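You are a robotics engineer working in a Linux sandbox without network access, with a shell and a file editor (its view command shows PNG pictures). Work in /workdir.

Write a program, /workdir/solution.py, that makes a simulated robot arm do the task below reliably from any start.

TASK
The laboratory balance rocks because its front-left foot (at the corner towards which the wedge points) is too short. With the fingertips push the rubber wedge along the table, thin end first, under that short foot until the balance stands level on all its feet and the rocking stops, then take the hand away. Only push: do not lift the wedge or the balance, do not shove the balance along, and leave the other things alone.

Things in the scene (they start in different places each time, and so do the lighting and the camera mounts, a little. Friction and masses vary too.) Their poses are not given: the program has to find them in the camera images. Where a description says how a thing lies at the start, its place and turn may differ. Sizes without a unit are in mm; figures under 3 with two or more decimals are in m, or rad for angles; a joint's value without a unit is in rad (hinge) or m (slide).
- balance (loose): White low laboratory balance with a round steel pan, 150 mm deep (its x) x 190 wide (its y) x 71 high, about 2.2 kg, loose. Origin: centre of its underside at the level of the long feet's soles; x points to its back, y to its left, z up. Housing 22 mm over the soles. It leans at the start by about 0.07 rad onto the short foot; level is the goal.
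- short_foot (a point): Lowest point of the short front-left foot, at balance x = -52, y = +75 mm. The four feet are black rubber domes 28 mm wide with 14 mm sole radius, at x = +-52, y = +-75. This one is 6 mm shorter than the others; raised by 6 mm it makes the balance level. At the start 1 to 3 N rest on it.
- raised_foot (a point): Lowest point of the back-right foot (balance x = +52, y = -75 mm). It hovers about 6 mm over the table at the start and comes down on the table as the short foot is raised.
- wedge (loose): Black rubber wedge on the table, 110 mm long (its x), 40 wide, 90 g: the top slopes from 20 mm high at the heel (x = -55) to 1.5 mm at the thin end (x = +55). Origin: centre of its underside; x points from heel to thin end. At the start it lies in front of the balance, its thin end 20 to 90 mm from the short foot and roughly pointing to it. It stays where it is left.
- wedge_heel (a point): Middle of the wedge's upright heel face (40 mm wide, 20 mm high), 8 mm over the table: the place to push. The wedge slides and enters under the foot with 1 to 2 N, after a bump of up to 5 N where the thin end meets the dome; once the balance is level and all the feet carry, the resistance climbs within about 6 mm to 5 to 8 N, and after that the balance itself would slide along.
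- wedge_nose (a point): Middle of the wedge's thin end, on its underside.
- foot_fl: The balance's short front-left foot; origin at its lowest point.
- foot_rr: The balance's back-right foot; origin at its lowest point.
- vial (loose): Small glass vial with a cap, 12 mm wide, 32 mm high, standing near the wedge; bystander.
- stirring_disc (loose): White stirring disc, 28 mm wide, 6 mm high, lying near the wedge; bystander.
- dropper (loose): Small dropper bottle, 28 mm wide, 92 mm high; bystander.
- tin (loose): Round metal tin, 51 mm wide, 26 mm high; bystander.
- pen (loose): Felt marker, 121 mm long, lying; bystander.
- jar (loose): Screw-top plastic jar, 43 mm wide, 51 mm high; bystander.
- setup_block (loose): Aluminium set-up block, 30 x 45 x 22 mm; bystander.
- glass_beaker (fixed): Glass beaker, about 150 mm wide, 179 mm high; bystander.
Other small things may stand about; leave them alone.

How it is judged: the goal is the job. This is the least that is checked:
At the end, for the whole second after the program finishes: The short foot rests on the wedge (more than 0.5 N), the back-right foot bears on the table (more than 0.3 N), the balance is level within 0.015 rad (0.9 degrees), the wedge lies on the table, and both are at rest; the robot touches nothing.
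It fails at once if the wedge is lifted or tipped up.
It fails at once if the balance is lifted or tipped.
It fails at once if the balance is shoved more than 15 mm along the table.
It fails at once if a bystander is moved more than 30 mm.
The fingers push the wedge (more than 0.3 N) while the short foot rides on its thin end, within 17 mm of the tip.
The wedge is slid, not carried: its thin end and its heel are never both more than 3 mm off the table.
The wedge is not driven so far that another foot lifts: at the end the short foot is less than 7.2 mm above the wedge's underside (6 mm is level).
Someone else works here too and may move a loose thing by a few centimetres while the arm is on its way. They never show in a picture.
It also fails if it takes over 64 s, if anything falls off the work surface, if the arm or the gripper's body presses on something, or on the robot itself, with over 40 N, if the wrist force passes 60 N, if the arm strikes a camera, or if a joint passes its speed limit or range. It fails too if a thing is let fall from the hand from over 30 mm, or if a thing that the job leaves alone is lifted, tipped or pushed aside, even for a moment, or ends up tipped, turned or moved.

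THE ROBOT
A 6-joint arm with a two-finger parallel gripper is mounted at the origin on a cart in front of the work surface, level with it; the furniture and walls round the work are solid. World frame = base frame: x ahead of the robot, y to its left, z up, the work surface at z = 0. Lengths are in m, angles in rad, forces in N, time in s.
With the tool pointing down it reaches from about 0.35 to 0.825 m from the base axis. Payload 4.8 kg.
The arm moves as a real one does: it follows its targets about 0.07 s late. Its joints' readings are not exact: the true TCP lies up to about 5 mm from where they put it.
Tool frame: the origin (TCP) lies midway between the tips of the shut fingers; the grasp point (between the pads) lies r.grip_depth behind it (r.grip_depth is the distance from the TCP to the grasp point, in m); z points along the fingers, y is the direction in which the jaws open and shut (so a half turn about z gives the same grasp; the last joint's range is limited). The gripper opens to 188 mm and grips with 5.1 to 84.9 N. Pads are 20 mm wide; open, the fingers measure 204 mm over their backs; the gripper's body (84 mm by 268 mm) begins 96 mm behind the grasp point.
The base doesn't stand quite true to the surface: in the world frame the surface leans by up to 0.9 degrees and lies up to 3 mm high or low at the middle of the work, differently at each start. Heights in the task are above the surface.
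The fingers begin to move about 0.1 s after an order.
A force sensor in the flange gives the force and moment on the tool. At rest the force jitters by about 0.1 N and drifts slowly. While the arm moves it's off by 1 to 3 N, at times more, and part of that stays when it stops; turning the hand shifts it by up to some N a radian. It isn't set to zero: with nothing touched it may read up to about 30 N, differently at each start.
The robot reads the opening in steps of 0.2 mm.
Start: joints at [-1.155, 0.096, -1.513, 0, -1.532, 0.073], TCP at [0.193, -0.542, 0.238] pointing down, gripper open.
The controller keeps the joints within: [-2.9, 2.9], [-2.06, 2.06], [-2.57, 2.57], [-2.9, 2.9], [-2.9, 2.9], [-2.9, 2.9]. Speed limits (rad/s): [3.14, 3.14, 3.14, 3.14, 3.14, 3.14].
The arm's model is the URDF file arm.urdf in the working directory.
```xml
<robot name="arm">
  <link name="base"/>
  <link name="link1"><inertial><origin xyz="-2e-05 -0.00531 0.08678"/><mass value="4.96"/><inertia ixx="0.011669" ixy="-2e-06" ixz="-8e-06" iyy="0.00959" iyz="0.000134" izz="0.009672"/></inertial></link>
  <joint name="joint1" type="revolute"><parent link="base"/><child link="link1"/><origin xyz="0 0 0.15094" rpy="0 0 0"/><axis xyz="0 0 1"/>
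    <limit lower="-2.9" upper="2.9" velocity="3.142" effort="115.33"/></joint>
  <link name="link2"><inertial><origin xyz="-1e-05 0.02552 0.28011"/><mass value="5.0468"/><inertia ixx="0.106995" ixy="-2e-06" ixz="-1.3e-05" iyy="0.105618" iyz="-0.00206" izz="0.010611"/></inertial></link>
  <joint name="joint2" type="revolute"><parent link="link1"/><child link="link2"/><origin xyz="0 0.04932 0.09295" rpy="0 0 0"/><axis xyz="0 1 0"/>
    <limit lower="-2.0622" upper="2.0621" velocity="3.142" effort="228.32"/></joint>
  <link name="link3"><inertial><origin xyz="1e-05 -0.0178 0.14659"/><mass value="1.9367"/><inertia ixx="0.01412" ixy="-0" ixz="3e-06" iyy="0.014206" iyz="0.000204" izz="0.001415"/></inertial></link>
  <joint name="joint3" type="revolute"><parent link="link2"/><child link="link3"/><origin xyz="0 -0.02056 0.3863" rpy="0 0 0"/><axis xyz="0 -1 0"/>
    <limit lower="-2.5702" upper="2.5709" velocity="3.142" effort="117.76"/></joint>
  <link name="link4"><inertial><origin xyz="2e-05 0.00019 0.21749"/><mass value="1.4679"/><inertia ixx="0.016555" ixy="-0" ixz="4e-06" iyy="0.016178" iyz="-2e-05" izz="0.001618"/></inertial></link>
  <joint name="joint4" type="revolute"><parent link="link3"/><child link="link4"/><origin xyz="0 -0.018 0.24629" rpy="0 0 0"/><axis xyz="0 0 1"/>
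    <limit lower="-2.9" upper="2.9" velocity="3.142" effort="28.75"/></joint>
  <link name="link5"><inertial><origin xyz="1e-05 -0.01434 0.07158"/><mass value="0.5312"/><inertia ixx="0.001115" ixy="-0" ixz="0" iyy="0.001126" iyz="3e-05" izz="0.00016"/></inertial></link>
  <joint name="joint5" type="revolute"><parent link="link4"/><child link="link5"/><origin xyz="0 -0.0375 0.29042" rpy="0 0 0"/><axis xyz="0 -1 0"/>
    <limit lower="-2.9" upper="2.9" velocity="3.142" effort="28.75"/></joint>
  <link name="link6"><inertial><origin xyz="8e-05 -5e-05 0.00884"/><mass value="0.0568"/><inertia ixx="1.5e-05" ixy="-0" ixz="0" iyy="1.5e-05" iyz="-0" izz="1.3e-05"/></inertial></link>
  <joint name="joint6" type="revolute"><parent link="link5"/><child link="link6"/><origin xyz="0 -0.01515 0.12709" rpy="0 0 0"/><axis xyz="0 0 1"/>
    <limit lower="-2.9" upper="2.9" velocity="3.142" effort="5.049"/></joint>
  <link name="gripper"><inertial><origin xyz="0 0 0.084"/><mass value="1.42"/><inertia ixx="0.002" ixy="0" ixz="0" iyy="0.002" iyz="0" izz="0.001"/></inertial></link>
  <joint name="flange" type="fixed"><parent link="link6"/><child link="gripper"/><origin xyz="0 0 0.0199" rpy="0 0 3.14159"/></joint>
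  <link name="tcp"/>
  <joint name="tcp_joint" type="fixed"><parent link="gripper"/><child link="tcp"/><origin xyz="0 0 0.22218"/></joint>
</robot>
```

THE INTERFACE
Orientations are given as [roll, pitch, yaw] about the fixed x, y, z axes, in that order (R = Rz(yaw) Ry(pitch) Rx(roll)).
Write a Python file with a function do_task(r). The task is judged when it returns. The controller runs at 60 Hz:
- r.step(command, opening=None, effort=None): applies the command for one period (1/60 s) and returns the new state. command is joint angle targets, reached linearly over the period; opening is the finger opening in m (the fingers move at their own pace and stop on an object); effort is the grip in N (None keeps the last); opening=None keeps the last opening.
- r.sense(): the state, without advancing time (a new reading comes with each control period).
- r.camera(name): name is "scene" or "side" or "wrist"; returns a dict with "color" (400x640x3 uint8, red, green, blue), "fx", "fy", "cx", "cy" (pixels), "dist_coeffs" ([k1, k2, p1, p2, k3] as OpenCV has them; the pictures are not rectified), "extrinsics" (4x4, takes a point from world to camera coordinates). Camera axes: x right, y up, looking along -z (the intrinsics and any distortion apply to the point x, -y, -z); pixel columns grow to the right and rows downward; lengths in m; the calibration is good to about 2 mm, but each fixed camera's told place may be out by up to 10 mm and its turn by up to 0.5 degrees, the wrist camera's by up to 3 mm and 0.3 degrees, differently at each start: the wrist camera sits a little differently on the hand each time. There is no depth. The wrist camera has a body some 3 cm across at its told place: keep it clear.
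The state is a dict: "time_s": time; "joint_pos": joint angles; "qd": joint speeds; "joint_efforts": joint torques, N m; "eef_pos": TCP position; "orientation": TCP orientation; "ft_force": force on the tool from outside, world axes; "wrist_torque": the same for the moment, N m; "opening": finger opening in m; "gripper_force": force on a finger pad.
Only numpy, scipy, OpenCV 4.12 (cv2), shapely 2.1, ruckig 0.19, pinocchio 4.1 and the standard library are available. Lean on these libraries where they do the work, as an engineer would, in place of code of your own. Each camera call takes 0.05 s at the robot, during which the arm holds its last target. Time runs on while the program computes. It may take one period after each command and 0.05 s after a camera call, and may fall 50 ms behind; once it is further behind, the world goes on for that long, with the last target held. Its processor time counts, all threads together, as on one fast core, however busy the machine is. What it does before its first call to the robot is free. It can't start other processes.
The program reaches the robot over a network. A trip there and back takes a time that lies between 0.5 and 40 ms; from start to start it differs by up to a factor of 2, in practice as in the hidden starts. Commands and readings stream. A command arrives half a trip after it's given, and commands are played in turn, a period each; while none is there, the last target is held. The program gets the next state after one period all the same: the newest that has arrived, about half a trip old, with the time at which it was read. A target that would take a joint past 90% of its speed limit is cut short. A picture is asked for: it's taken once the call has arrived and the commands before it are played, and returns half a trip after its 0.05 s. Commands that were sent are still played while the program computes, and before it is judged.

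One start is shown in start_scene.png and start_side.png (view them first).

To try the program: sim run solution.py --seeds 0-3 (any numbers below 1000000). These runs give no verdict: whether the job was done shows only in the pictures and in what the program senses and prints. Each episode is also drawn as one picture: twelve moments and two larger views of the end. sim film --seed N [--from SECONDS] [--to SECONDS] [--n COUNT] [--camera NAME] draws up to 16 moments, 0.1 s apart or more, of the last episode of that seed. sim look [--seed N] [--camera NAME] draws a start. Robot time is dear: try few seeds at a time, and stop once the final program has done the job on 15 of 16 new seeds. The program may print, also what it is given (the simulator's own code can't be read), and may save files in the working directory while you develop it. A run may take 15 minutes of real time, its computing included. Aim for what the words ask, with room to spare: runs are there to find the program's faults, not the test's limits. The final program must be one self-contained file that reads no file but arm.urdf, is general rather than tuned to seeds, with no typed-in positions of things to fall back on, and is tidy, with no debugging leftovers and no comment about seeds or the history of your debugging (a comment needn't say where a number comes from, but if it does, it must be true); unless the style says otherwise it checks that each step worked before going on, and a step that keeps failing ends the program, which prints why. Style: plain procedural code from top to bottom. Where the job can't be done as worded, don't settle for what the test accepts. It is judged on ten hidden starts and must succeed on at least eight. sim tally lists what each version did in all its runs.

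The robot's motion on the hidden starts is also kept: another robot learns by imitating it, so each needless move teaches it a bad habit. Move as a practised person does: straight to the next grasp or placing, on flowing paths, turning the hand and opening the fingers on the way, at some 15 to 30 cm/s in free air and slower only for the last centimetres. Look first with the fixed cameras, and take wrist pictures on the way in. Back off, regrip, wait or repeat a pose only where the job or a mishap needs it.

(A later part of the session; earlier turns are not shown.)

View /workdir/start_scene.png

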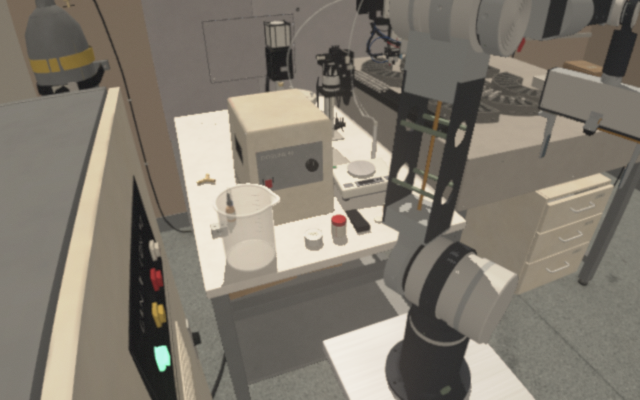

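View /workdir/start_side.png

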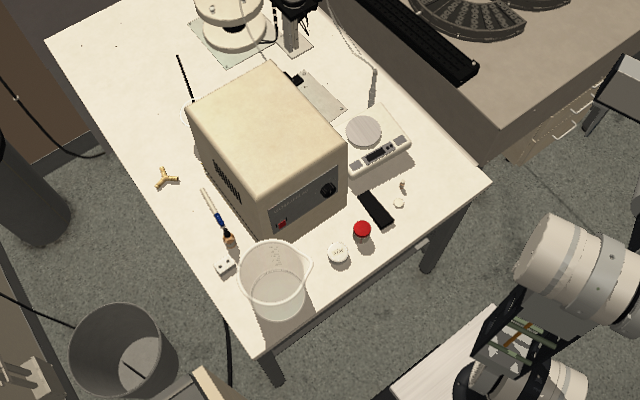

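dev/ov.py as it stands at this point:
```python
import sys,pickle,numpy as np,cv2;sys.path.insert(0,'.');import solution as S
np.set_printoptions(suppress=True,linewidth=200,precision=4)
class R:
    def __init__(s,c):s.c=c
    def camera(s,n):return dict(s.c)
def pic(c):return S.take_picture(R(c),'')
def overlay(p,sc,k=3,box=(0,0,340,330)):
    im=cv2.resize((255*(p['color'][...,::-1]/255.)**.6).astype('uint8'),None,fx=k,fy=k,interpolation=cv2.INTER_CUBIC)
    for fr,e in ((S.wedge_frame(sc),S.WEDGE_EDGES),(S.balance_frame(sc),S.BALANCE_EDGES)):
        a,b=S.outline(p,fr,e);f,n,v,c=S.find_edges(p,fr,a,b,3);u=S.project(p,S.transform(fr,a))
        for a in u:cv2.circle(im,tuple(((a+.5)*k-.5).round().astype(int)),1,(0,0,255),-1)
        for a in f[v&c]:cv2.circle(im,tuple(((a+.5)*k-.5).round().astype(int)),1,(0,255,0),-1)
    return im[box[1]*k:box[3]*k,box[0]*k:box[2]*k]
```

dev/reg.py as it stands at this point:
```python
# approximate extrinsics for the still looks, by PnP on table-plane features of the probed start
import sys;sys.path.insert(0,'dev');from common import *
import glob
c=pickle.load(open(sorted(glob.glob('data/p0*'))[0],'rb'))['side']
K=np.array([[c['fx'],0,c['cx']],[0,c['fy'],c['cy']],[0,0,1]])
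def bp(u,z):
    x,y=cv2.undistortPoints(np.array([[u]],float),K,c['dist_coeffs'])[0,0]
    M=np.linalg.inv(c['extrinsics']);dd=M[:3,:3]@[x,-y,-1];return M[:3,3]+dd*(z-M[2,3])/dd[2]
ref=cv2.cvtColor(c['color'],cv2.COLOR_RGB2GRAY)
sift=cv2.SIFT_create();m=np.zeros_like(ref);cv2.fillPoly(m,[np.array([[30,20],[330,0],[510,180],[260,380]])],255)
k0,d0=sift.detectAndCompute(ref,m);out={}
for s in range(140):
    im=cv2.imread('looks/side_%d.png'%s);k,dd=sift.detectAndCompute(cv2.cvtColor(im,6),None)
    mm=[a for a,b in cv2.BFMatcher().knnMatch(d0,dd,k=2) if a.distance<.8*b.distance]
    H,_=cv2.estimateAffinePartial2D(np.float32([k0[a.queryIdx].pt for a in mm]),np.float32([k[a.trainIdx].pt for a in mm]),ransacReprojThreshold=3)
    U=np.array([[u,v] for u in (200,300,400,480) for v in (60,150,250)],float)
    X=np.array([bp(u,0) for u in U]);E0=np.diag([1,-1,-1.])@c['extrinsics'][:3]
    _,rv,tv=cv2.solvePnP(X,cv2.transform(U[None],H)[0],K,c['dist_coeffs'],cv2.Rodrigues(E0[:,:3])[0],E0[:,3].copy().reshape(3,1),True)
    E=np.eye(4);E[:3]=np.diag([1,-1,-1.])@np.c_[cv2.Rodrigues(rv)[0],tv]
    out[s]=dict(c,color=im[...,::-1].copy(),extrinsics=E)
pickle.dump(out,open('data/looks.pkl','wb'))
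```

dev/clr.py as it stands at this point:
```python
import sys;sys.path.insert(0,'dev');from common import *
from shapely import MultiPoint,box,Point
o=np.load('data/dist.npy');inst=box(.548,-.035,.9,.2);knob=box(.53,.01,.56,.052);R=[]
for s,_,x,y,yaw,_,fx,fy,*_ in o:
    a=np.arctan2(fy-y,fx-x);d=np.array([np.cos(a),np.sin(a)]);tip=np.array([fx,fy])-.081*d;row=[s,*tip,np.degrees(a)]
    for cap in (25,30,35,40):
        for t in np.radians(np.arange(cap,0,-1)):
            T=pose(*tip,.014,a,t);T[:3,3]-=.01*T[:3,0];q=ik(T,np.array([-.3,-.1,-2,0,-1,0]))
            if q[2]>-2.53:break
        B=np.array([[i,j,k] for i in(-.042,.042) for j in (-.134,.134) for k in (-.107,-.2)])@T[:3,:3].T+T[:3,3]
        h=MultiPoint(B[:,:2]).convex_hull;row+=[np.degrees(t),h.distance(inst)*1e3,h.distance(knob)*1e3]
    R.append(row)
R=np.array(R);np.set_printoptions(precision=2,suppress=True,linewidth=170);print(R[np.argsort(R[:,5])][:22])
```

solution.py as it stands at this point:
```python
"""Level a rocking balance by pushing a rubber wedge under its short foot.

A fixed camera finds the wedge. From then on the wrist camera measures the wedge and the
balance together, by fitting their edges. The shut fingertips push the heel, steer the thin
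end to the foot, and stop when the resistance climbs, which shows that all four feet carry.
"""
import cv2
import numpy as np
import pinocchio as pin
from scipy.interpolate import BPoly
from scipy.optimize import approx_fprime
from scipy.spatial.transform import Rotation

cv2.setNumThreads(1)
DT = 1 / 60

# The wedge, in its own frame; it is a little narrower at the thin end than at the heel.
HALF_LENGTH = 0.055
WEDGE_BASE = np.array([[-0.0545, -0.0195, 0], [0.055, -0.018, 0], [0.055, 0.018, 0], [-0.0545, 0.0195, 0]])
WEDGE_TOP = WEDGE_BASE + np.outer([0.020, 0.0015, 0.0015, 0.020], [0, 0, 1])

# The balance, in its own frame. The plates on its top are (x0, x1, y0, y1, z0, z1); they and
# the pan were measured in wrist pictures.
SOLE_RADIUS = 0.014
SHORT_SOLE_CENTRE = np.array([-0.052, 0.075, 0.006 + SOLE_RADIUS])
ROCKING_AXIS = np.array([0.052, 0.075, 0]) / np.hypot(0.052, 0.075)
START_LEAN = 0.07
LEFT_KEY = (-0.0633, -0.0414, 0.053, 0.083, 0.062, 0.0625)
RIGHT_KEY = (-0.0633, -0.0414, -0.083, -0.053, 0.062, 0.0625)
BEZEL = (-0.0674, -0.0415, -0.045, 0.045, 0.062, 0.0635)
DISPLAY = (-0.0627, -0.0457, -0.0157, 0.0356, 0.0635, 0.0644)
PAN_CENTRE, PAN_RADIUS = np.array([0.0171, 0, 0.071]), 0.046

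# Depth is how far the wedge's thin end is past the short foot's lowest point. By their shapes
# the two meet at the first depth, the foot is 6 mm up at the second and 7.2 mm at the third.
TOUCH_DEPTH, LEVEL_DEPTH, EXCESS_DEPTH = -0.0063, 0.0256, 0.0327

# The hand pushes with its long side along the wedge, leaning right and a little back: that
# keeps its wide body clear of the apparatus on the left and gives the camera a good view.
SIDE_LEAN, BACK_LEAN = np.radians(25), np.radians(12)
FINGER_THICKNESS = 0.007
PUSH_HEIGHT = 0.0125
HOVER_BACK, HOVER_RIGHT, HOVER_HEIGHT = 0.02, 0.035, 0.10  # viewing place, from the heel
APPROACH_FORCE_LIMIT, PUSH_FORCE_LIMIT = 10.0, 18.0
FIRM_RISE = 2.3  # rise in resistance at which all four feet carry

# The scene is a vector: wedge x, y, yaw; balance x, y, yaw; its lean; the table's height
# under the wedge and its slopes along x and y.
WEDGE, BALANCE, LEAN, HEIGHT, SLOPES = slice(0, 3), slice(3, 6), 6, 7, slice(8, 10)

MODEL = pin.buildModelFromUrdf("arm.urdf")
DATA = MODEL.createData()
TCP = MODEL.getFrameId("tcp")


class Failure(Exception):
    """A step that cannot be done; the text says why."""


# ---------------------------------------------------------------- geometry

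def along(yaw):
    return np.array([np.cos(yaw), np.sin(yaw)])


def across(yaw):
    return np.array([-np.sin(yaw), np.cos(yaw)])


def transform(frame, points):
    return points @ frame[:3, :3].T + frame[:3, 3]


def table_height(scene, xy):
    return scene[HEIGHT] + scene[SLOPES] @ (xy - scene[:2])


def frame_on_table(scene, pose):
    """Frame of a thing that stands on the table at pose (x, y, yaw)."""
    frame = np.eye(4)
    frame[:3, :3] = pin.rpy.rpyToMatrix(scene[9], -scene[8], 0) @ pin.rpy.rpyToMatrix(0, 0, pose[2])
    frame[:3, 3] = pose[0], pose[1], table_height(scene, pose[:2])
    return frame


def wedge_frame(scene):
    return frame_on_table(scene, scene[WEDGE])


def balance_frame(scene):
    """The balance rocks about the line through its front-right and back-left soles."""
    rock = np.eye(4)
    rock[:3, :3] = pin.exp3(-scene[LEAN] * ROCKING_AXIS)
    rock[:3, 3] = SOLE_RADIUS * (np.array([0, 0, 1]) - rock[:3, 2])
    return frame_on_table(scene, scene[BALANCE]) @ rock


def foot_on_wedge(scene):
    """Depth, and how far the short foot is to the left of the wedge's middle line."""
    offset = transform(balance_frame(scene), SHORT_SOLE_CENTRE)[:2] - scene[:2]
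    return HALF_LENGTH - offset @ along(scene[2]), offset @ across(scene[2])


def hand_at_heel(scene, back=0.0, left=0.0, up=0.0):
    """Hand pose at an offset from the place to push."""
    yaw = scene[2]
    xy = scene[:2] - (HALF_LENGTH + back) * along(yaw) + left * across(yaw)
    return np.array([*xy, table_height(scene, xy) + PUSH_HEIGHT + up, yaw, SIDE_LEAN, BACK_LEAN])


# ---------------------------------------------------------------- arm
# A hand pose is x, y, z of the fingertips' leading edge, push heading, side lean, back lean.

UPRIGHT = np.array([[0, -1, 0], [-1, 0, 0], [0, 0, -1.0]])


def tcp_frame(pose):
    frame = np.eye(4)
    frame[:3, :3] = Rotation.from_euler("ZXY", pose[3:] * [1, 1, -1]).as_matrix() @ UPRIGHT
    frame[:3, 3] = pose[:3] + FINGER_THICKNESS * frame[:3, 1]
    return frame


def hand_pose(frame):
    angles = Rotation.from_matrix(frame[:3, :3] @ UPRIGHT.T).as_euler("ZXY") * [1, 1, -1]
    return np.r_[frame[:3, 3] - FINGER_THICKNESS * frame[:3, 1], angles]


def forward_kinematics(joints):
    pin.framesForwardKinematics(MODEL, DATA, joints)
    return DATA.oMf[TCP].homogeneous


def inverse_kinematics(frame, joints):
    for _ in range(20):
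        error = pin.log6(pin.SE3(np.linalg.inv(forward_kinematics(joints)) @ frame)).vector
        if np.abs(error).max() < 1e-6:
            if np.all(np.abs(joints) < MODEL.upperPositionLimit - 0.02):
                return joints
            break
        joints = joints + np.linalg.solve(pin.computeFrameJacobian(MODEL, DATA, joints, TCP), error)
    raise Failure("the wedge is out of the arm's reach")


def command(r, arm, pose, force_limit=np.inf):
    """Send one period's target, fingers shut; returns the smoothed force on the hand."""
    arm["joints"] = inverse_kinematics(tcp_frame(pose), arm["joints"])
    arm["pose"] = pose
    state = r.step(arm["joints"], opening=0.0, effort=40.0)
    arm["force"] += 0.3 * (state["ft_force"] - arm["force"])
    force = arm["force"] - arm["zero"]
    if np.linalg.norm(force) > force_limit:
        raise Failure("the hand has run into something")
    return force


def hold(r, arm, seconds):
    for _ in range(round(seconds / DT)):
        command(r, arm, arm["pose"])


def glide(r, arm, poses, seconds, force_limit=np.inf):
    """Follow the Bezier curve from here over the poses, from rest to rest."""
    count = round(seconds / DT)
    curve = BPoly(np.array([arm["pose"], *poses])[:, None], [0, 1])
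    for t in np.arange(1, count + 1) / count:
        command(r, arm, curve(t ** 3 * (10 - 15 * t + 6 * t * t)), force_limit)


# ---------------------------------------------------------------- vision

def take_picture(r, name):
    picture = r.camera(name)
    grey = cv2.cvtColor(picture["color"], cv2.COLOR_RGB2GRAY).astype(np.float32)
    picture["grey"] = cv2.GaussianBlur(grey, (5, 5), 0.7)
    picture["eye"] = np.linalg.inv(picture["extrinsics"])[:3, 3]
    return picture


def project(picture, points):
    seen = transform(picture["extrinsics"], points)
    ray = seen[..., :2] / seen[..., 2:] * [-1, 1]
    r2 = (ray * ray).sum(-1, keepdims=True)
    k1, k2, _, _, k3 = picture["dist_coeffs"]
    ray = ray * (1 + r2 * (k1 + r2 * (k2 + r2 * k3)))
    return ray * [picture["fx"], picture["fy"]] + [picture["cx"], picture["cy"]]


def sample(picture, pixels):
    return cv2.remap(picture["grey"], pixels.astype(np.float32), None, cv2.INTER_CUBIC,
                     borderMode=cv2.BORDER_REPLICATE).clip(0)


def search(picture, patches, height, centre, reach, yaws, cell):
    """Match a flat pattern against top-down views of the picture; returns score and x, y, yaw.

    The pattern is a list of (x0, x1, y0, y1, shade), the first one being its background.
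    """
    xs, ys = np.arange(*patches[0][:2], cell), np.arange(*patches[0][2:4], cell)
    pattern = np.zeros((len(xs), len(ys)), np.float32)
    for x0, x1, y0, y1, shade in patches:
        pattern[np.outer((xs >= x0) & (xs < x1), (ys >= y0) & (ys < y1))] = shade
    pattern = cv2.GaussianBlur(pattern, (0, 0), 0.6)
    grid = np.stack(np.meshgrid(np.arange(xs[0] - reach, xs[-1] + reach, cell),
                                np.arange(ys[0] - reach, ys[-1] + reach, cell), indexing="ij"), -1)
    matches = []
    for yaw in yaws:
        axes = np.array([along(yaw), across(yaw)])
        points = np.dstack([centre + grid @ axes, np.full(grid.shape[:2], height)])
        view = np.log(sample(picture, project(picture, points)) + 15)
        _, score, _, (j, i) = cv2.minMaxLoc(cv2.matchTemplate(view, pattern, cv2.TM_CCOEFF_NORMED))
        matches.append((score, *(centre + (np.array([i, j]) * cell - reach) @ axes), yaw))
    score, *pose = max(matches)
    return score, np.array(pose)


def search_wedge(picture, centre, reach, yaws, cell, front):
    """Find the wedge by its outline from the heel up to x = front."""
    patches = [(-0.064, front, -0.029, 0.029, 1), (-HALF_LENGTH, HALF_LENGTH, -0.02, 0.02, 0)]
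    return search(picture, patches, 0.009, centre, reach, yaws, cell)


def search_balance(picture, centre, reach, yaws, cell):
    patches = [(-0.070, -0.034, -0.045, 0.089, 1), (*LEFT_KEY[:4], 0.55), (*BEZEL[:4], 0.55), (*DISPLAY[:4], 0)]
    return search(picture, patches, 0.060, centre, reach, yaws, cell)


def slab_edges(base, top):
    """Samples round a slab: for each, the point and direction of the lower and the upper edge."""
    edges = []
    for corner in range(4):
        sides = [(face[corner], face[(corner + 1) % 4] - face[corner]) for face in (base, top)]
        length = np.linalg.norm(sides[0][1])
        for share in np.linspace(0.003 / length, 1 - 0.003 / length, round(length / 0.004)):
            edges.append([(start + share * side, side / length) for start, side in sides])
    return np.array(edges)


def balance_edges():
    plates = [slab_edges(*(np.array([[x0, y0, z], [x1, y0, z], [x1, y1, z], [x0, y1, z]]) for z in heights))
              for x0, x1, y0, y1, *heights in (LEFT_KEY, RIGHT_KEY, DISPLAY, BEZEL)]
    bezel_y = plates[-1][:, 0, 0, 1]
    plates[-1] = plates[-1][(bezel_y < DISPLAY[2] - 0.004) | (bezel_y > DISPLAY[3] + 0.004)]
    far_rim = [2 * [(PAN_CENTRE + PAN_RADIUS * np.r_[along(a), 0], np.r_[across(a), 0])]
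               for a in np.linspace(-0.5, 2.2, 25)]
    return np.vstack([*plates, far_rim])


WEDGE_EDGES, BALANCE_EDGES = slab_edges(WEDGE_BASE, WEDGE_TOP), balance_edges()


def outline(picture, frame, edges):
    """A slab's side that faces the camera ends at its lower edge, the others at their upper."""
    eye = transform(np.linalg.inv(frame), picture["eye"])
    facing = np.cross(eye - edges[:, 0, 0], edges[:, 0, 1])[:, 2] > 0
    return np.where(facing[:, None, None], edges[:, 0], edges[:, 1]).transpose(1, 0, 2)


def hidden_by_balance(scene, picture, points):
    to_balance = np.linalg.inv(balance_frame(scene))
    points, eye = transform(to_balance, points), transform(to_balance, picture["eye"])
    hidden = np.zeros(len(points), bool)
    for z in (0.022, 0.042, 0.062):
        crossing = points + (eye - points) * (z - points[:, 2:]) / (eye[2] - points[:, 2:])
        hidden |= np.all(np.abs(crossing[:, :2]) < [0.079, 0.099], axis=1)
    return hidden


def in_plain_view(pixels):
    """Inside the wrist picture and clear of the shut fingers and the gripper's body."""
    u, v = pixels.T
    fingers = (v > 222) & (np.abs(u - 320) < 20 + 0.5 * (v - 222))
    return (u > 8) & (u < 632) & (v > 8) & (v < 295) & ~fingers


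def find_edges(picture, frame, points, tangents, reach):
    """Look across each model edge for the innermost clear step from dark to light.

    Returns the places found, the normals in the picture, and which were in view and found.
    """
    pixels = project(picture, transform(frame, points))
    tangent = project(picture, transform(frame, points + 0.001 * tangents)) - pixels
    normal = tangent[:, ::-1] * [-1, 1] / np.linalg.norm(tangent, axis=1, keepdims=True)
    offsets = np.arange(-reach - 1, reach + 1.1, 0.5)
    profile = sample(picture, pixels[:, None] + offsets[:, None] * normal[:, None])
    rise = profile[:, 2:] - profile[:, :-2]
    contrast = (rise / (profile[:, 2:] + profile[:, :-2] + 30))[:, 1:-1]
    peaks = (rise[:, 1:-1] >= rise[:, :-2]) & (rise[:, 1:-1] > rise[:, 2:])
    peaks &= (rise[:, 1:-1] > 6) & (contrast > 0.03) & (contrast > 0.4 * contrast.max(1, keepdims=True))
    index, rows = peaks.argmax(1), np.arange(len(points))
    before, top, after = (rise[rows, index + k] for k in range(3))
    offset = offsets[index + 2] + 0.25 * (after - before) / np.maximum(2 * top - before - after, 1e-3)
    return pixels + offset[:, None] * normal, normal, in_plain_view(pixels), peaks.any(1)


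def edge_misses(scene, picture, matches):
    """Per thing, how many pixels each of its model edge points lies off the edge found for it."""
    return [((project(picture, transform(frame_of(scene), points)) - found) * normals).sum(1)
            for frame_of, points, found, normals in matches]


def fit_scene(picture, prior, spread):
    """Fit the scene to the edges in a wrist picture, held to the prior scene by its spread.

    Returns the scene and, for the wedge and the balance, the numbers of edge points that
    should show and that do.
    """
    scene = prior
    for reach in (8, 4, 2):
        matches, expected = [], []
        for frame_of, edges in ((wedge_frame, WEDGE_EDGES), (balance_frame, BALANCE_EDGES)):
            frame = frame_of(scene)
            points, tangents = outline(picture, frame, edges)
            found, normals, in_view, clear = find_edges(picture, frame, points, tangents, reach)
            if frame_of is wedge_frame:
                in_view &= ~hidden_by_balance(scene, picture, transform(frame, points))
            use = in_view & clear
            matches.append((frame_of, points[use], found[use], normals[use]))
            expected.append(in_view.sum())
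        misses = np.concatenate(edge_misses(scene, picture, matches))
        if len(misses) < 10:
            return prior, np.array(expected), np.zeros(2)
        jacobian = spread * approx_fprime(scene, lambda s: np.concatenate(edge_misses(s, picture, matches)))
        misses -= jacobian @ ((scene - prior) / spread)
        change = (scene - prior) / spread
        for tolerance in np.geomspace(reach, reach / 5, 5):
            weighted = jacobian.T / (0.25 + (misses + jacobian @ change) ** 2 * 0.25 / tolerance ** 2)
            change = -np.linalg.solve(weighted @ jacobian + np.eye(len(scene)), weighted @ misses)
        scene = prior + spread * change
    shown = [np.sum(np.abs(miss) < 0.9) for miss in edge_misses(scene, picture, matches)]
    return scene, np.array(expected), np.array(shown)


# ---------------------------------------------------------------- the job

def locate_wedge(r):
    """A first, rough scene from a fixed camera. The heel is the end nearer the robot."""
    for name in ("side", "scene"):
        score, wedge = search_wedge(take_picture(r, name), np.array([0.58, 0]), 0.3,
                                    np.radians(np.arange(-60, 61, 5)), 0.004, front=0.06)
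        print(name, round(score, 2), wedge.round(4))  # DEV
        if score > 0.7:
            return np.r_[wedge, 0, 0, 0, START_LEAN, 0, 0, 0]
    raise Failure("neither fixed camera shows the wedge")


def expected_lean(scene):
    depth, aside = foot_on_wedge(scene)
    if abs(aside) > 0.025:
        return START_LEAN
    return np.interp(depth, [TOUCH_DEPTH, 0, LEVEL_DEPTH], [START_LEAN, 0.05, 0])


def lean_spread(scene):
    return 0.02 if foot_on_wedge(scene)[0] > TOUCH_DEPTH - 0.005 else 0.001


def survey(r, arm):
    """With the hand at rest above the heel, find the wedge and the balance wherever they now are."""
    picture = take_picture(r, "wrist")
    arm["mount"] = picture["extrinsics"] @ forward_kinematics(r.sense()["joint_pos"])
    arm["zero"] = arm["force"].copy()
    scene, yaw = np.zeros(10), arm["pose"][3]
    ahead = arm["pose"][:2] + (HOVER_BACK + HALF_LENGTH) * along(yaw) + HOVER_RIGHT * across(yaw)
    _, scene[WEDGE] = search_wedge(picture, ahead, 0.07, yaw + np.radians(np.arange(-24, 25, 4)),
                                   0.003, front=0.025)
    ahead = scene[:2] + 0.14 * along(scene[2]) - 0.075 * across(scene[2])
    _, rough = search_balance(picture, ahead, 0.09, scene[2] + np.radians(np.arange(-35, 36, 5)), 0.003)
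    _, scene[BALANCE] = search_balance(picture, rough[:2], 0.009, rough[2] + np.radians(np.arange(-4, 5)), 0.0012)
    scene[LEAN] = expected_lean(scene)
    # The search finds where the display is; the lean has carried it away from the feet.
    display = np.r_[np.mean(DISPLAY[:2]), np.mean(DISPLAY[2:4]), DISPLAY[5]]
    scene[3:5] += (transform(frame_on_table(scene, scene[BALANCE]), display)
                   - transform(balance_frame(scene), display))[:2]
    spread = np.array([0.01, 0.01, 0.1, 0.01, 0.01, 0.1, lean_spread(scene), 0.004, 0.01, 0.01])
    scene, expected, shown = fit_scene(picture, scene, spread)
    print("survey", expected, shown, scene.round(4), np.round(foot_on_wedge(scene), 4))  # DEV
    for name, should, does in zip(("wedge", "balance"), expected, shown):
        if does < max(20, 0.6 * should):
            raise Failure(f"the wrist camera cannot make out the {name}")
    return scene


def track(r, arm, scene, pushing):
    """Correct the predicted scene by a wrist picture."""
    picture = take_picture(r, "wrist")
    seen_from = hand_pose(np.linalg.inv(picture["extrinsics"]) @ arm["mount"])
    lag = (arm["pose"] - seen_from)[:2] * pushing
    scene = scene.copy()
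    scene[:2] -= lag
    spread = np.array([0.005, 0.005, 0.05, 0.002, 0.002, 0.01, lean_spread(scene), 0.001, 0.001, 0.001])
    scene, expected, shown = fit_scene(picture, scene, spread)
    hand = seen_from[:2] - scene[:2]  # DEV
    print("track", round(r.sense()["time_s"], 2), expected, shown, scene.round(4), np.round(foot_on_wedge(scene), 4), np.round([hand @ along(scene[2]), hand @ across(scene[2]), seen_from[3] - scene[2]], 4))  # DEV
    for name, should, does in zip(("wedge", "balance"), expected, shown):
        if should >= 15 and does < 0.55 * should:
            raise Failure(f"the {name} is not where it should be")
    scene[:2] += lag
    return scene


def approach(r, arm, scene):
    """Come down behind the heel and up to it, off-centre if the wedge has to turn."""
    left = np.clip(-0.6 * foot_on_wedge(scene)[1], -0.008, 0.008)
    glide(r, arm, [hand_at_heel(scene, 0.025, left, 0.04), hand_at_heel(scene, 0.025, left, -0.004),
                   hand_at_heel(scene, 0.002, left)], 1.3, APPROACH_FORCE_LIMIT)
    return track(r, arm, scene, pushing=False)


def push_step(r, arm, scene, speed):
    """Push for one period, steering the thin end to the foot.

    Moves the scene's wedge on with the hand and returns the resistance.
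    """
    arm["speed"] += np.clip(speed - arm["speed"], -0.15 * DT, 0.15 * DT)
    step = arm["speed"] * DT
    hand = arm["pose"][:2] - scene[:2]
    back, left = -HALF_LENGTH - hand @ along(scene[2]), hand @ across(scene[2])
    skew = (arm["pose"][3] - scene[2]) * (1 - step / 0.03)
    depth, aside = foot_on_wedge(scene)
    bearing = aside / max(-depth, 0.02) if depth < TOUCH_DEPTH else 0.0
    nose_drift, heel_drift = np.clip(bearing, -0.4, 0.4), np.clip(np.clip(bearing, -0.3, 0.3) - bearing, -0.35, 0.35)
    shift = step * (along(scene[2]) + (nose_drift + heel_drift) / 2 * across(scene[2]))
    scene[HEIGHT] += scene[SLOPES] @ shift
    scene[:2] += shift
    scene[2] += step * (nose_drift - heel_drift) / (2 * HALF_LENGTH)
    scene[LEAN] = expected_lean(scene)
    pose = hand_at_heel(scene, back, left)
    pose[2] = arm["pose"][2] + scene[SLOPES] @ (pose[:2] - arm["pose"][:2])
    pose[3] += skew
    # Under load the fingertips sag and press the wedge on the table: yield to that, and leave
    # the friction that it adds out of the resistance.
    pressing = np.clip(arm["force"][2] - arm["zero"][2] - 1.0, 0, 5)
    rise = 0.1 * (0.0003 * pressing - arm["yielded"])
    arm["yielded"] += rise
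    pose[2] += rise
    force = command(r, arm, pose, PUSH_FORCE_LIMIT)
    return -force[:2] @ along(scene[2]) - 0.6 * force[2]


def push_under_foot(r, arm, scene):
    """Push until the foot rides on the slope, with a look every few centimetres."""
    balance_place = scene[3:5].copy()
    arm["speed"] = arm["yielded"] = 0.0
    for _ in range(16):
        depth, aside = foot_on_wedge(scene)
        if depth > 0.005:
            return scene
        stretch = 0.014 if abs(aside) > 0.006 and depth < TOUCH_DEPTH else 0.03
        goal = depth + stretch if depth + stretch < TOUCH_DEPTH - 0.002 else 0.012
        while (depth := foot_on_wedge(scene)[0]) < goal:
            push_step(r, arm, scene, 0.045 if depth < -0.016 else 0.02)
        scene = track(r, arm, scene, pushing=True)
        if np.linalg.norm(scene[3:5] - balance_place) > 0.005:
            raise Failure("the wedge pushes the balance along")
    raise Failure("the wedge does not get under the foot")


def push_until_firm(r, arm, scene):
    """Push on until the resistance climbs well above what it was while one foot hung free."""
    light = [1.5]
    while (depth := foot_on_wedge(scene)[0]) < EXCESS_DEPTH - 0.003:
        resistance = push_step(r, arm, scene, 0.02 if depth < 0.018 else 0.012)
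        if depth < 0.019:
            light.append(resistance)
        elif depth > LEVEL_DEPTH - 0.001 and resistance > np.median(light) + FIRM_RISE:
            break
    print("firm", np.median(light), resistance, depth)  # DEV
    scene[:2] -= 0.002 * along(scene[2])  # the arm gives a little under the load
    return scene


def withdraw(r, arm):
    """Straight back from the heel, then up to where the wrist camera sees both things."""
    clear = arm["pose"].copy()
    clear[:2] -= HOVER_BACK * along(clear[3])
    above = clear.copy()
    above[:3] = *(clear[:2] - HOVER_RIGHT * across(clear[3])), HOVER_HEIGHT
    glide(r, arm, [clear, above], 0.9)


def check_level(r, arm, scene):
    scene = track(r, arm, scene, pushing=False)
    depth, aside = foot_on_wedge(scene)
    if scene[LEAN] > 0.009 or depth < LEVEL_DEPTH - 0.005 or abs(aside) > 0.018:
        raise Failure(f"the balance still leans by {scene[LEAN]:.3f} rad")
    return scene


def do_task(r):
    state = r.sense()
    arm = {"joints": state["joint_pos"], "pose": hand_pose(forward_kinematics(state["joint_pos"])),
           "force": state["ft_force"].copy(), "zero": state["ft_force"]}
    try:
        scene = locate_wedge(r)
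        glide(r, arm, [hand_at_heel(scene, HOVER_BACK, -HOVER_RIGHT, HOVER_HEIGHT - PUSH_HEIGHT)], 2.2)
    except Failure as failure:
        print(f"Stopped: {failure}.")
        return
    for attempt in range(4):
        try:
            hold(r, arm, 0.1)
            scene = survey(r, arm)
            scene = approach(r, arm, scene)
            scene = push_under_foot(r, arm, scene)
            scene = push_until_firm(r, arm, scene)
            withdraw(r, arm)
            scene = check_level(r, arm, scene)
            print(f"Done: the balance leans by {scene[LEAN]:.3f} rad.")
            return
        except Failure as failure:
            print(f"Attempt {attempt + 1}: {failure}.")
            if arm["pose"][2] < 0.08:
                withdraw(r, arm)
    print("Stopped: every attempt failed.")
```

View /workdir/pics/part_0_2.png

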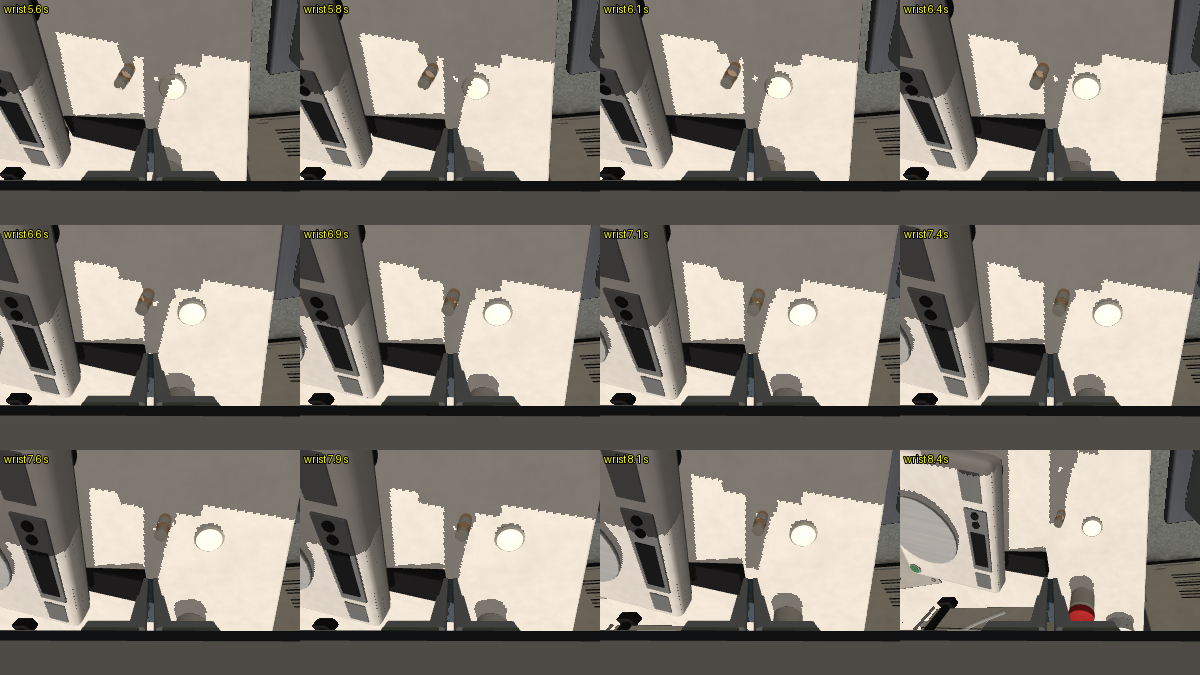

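```bash
cd /workdir; python3 - <<'E'
s=open('solution.py').read()
def rep(a,b):
    global s
    assert s.count(a)==1,a;s=s.replace(a,b)
def between(a,b,new):
    global s
    i=s.index(a);j=s.index(b,i) if b else len(s);s=s[:i]+new+s[j:]
s=''.join(l for l in s.splitlines(True) if '# DEV' not in l)
rep("A fixed camera finds the wedge.","The side camera finds the wedge.")
rep("WEDGE, BALANCE, LEAN, HEIGHT, SLOPES = slice(0, 3), slice(3, 6), 6, 7, slice(8, 10)","""WEDGE, WEDGE_XY, WEDGE_YAW = slice(0, 3), slice(0, 2), 2
BALANCE, BALANCE_XY, LEAN = slice(3, 6), slice(3, 5), 6
HEIGHT, SLOPES = 7, slice(8, 10)""")
rep("""    frame[:3, :3] = pin.rpy.rpyToMatrix(scene[9], -scene[8], 0)""","""    slope_x, slope_y = scene[SLOPES]
    frame[:3, :3] = pin.rpy.rpyToMatrix(slope_y, -slope_x, 0)""")
rep("""        misses -= jacobian @ ((scene - prior) / spread)
        change = (scene - prior) / spread
        for tolerance in np.geomspace(reach, reach / 5, 5):
            weighted = jacobian.T / (0.25 + (misses + jacobian @ change) ** 2 * 0.25 / tolerance ** 2)
""","""        change = (scene - prior) / spread
        misses -= jacobian @ change
        # Reweighted least squares, ever less tolerant of stray edges such as shadows.
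        for tolerance in np.geomspace(reach, reach / 5, 5):
            weighted = 4 * jacobian.T / (1 + ((misses + jacobian @ change) / tolerance) ** 2)
""")
between("def locate_wedge",None,'''def locate_wedge(r):
    """A first, rough scene from the side camera. The heel is the end nearer the robot."""
    middle_of_reach = np.array([0.58, 0])
    score, wedge = search_wedge(take_picture(r, "side"), middle_of_reach, 0.3,
                                np.radians(np.arange(-60, 61, 5)), 0.004, front=0.06)
    if score < 0.7:
        raise Failure("the side camera does not show the wedge")
    return np.r_[wedge, np.zeros(7)]


def survey(r, arm):
    """From the viewing place, find the wedge and the balance wherever they now are."""
    hold(r, arm, 0.1)
    picture = take_picture(r, "wrist")
    arm["mount"] = picture["extrinsics"] @ forward_kinematics(r.sense()["joint_pos"])
    arm["zero"] = arm["force"].copy()

    scene, yaw = np.zeros(10), arm["pose"][3]
    ahead = arm["pose"][:2] + (HOVER_BACK + HALF_LENGTH) * along(yaw) + HOVER_RIGHT * across(yaw)
    _, scene[WEDGE] = search_wedge(picture, ahead, 0.07, yaw + np.radians(np.arange(-32, 33, 4)), 0.003, front=0.02)
    yaw = scene[WEDGE_YAW]
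    ahead = scene[WEDGE_XY] + 0.14 * along(yaw) - 0.075 * across(yaw)
    _, rough = search_balance(picture, ahead, 0.09, yaw + np.radians(np.arange(-40, 41, 5)), 0.003)
    _, scene[BALANCE] = search_balance(picture, rough[:2], 0.009, rough[2] + np.radians(np.arange(-4, 5)), 0.0012)
    scene[LEAN] = expected_lean(scene)
    # The search goes by the display, which the lean carries away from its place over the feet.
    display = np.r_[np.mean(DISPLAY[:2]), np.mean(DISPLAY[2:4]), DISPLAY[5]]
    scene[BALANCE_XY] += (transform(frame_on_table(scene, scene[BALANCE]), display)
                          - transform(balance_frame(scene), display))[:2]

    spread = np.array([0.01, 0.01, 0.1, 0.01, 0.01, 0.1, lean_spread(scene), 0.004, 0.01, 0.01])
    scene, expected, shown = fit_scene(picture, scene, spread)
    for name, should, does in zip(("wedge", "balance"), expected, shown):
        if does < max(20, 0.6 * should):
            raise Failure(f"the wrist camera cannot make out the {name}")
    check_aim(scene)
    return scene


def track(r, arm, scene, pushing):
    """Correct the predicted scene by a wrist picture; a pushed wedge lags as the arm does."""
    picture = take_picture(r, "wrist")
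    seen_from = hand_pose(np.linalg.inv(picture["extrinsics"]) @ arm["mount"])
    lag = (arm["pose"] - seen_from)[:2] if pushing else 0.0
    scene = scene.copy()
    scene[WEDGE_XY] -= lag
    spread = np.array([0.005, 0.005, 0.05, 0.002, 0.002, 0.01, lean_spread(scene), 0.001, 0.001, 0.001])
    scene, expected, shown = fit_scene(picture, scene, spread)
    for name, should, does in zip(("wedge", "balance"), expected, shown):
        if should >= 15 and does < 0.55 * should:
            raise Failure(f"the {name} is not where it should be")
    scene[WEDGE_XY] += lag
    check_aim(scene)
    return scene


def check_aim(scene):
    depth, aside = foot_on_wedge(scene)
    if depth > 0 and abs(aside) > 0.019:
        raise Failure("the wedge has missed the foot")


def approach(r, arm, scene):
    """Come down behind the heel and up to it, off-centre if the wedge has to turn."""
    left = np.clip(-0.6 * foot_on_wedge(scene)[1], -0.008, 0.008)
    path = [hand_at_heel(scene, 0.025, left, 0.04), hand_at_heel(scene, 0.025, left, -0.004),
            hand_at_heel(scene, 0.002, left)]
    glide(r, arm, path, 1.3, APPROACH_FORCE_LIMIT)
    scene = track(r, arm, scene, pushing=False)
    arm["speed"] = arm["yielded"] = 0.0
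    # From here on the wedge is predicted to move with the fingertips, so count the gap against it.
    scene[WEDGE_XY] -= hand_from_heel(scene, arm["pose"])[0] * along(scene[WEDGE_YAW])
    return scene


def push_step(r, arm, scene, speed):
    """Push for one period. Moves the scene's wedge on with the hand and returns the resistance."""
    arm["speed"] += np.clip(speed - arm["speed"], -0.15 * DT, 0.15 * DT)
    step = arm["speed"] * DT
    back, left, skew = hand_from_heel(scene, arm["pose"])

    # The thin end heads for the foot; the heel swings the other way only if that is not enough.
    depth, aside = foot_on_wedge(scene)
    bearing = aside / max(-depth, 0.02) if depth < TOUCH_DEPTH else 0.0
    nose_drift = np.clip(bearing, -0.4, 0.4)
    heel_drift = np.clip(np.clip(bearing, -0.3, 0.3) - bearing, -0.45, 0.45)
    forward, leftward = along(scene[WEDGE_YAW]), across(scene[WEDGE_YAW])
    shift = step * (forward + (nose_drift + heel_drift) / 2 * leftward)
    scene[HEIGHT] += scene[SLOPES] @ shift
    scene[WEDGE_XY] += shift
    scene[WEDGE_YAW] += step * (nose_drift - heel_drift) / (2 * HALF_LENGTH)
    scene[LEAN] = expected_lean(scene)

    # Under load the fingertips press the wedge down on the table: yield to that a little, and
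    # leave the friction that it adds out of the resistance.
    pressing = np.clip(arm["force"][2] - arm["zero"][2] - 1.0, 0, 5)
    rise = 0.1 * (0.0003 * pressing - arm["yielded"])
    arm["yielded"] += rise

    pose = hand_at_heel(scene, back, left)
    pose[2] = arm["pose"][2] + scene[SLOPES] @ (pose[:2] - arm["pose"][:2]) + rise
    pose[3] += skew * (1 - step / 0.03)
    force = command(r, arm, pose, PUSH_FORCE_LIMIT)
    return -force[:2] @ forward - 0.6 * force[2]


def push_under_foot(r, arm, scene):
    """Push until the foot rides on the slope, with a look every few centimetres."""
    balance_place = scene[BALANCE_XY].copy()
    for _ in range(12):
        depth, aside = foot_on_wedge(scene)
        if depth > 0.005:
            return scene
        next_look = depth + (0.015 if abs(aside) > 0.3 * abs(depth) else 0.035)
        if next_look > TOUCH_DEPTH - 0.002:
            next_look = 0.012
        while (depth := foot_on_wedge(scene)[0]) < next_look:
            push_step(r, arm, scene, 0.045 if depth < -0.016 else 0.02)
        scene = track(r, arm, scene, pushing=True)
        if np.linalg.norm(scene[BALANCE_XY] - balance_place) > 0.005:
            raise Failure("the wedge pushes the balance along")
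    raise Failure("the wedge does not get under the foot")


def push_until_firm(r, arm, scene):
    """Push on until the resistance climbs well above what it was while one foot hung free."""
    light = [LIGHT_RESISTANCE]
    while (depth := foot_on_wedge(scene)[0]) < EXCESS_DEPTH - 0.003:
        resistance = push_step(r, arm, scene, 0.02 if depth < 0.018 else 0.012)
        if depth < 0.019:
            light.append(resistance)
        elif depth > LEVEL_DEPTH - 0.001 and resistance > np.median(light) + FIRM_RISE:
            break
    scene[WEDGE_XY] -= 0.002 * along(scene[WEDGE_YAW])  # the arm gives a little under the load
    return scene


def withdraw(r, arm):
    """Straight back from the heel and up to the viewing place."""
    clear = arm["pose"].copy()
    clear[:2] -= HOVER_BACK * along(clear[3])
    above = clear.copy()
    above[:3] = *(clear[:2] - HOVER_RIGHT * across(clear[3])), HOVER_HEIGHT
    glide(r, arm, [clear, above], 0.9)


def check_level(r, arm, scene):
    scene = track(r, arm, scene, pushing=False)
    depth, _ = foot_on_wedge(scene)
    finding = f"the balance leans by {scene[LEAN]:.3f} rad with the wedge {1000 * depth:.1f} mm under its foot"
    if scene[LEAN] > 0.009 or depth < LEVEL_DEPTH - 0.005:
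        raise Failure(finding)
    if scene[LEAN] < -0.015 or depth > EXCESS_DEPTH:
        print(f"Stopped: {finding}, which is too far, and pushing cannot undo that.")
    else:
        print(f"Done: {finding}.")


def do_task(r):
    state = r.sense()
    arm = {"joints": state["joint_pos"], "pose": hand_pose(forward_kinematics(state["joint_pos"])),
           "force": state["ft_force"].copy(), "zero": state["ft_force"]}
    try:
        hover = hand_at_heel(locate_wedge(r), HOVER_BACK, -HOVER_RIGHT, HOVER_HEIGHT - PUSH_HEIGHT)
        glide(r, arm, [hover], np.linalg.norm((hover - arm["pose"])[:3]) / 0.21)
    except Failure as failure:
        print(f"Stopped: {failure}.")
        return
    for attempt in range(1, 5):
        try:
            scene = survey(r, arm)
            scene = approach(r, arm, scene)
            scene = push_under_foot(r, arm, scene)
            scene = push_until_firm(r, arm, scene)
            withdraw(r, arm)
            check_level(r, arm, scene)
            return
        except Failure as failure:
            print(f"Attempt {attempt} failed: {failure}.")
            if arm["pose"][2] < HOVER_HEIGHT - 0.02:
                withdraw(r, arm)
    print("Stopped: every attempt failed.")
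''')
rep('''def hand_at_heel(''','''def expected_lean(scene):
    depth, aside = foot_on_wedge(scene)
    if abs(aside) > 0.025:
        return START_LEAN
    return np.interp(depth, [TOUCH_DEPTH, 0, LEVEL_DEPTH], [START_LEAN, 0.05, 0])


def lean_spread(scene):
    """The lean is known well until the wedge reaches the foot."""
    return 0.02 if foot_on_wedge(scene)[0] > TOUCH_DEPTH - 0.005 else 0.001


def hand_from_heel(scene, pose):
    """How far a hand pose is behind and to the left of the place to push, and how it is turned."""
    offset, yaw = pose[:2] - scene[WEDGE_XY], scene[WEDGE_YAW]
    return -HALF_LENGTH - offset @ along(yaw), offset @ across(yaw), pose[3] - yaw


def hand_at_heel(''')
s=s.replace("scene[:2]","scene[WEDGE_XY]").replace("scene[2]","scene[WEDGE_YAW]")
rep("FIRM_RISE = 2.3  # rise in resistance at which all four feet carry","LIGHT_RESISTANCE = 2.5  # usual resistance while one foot hangs free\nFIRM_RISE = 2.3  # rise in resistance at which all four feet carry")
rep("def hidden_by_balance(scene, picture, points):\n",'def hidden_by_balance(scene, picture, points):\n    """Which points have the balance\'s housing between them and the camera."""\n')
rep("def balance_edges():\n",'def balance_edges():\n    """The plates and the pan\'s far rim, without the bezel\'s edges that run close by the display."""\n')
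rep("def search_balance(picture, centre, reach, yaws, cell):\n",'def search_balance(picture, centre, reach, yaws, cell):\n    """Find the balance by its left key and its display."""\n')
open('solution.py','w').write(s)
E
cat > dev/off.py <<'E'
import sys,glob;sys.path.insert(0,'dev');from ov import *
sc=[]
for s,c in pickle.load(open('data/looks.pkl','rb')).items():
    v,w=S.search_wedge(pic(c),np.array([.58,0]),.3,np.radians(np.arange(-60,61,5)),.004,.06);sc.append([s,v,*w])
sc=np.array(sc);d=np.load('data/dist.npy');print('side min',np.sort(sc[:,1])[:5],'dev',np.abs(sc[:,2:4]-d[:,2:4]).max(0))
S.hold=lambda *a:None;R.sense=lambda s:s.c['s'];rng=np.random.default_rng(0)
for n in sorted(glob.glob('data/r*.pkl')):
    P,L=pickle.load(open(n,'rb'));W=[c for c in P if c['name']=='wrist']
    for c in (W[0],W[-1]):
        o=[]
        for k in range(8):
            pose=S.hand_pose(S.forward_kinematics(c['s']['joint_pos']))
            if k:pose[:2]+=rng.uniform(-.04,.04,2);pose[3]+=rng.uniform(-.25,.25)
            try:s=S.survey(R(c),{'pose':pose,'force':np.zeros(3)});o.append([*S.foot_on_wedge(s),s[6],s[7]])
            except S.Failure as e:print('  FAIL',k,e)
        print(n,np.median(o,0),np.ptp(o,axis=0))
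E
python3 dev/off.py
```

```text
side min [0.8976 0.9115 0.9119 0.9225 0.9234] dev [0.0031 0.0043]
data/r2177304.pkl [-0.0683  0.0001  0.0695  0.0021] [0.0001 0.0001 0.0001 0.0001]
data/r2177304.pkl [ 0.0278  0.0038 -0.0075  0.0033] [0.0001 0.0001 0.0012 0.0001]
data/r2181811.pkl [-0.0361 -0.0211  0.0697  0.0028] [0.0001 0.0001 0.     0.0001]
data/r2181811.pkl [0.0231 0.0007 0.0021 0.0044] [0.0002 0.0001 0.0013 0.0001]
data/r2181835.pkl [-0.0456  0.0218  0.0696 -0.0009] [0.     0.0001 0.     0.    ]
data/r2181835.pkl [ 0.0245 -0.0034 -0.0139 -0.0017] [0.0001 0.0001 0.0009 0.0001]
data/r2181853.pkl [-0.0249 -0.0228  0.0697 -0.0005] [0.     0.0001 0.     0.    ]
data/r2181853.pkl [ 0.0245 -0.0062 -0.0019 -0.0009] [0.0002 0.0001 0.0032 0.0003]
data/r2181871.pkl [-0.069  -0.0011  0.0695 -0.0006] [0.     0.0001 0.     0.0001]
data/r2181871.pkl [ 0.0236  0.0001 -0.0063 -0.0002] [0.0001 0.0001 0.0014 0.0002]
data/r2183319.pkl [-0.025  -0.0229  0.0698 -0.0005] [0.     0.0001 0.     0.0001]
data/r2183319.pkl [ 0.0241 -0.0063  0.0014 -0.0007] [0.0002 0.0002 0.0032 0.0003]
data/r2183339.pkl [-0.0447  0.0025  0.0694  0.0028] [0.0001 0.0001 0.     0.0001]
data/r2183339.pkl [ 0.0245 -0.0023 -0.0103  0.0007] [0.0007 0.0001 0.0022 0.0003]
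data/r2183391.pkl [-0.026  -0.0192  0.0697  0.0002] [0.     0.0002 0.     0.0001]
data/r2183391.pkl [ 0.0246 -0.005  -0.0137 -0.001 ] [0.0001 0.0001 0.0012 0.0001]
data/r2183414.pkl [-0.0656  0.0143  0.0694 -0.0019] [0.0001 0.0002 0.     0.0001]
data/r2183414.pkl [ 0.0246 -0.0026 -0.0131 -0.003 ] [0.0001 0.0001 0.0016 0.0002]
data/r2183600.pkl [-0.0417  0.0028  0.0695 -0.0023] [0.     0.0001 0.     0.0001]
data/r2183600.pkl [ 0.025  -0.0024 -0.0147 -0.0032] [0.0001 0.0001 0.0012 0.0001]
data/r2183637.pkl [-0.063   0.0005  0.0695  0.0023] [0.0001 0.0001 0.     0.0001]
data/r2183637.pkl [ 0.0243 -0.0023 -0.0086  0.0007] [0.0001 0.0001 0.0007 0.0001]
```

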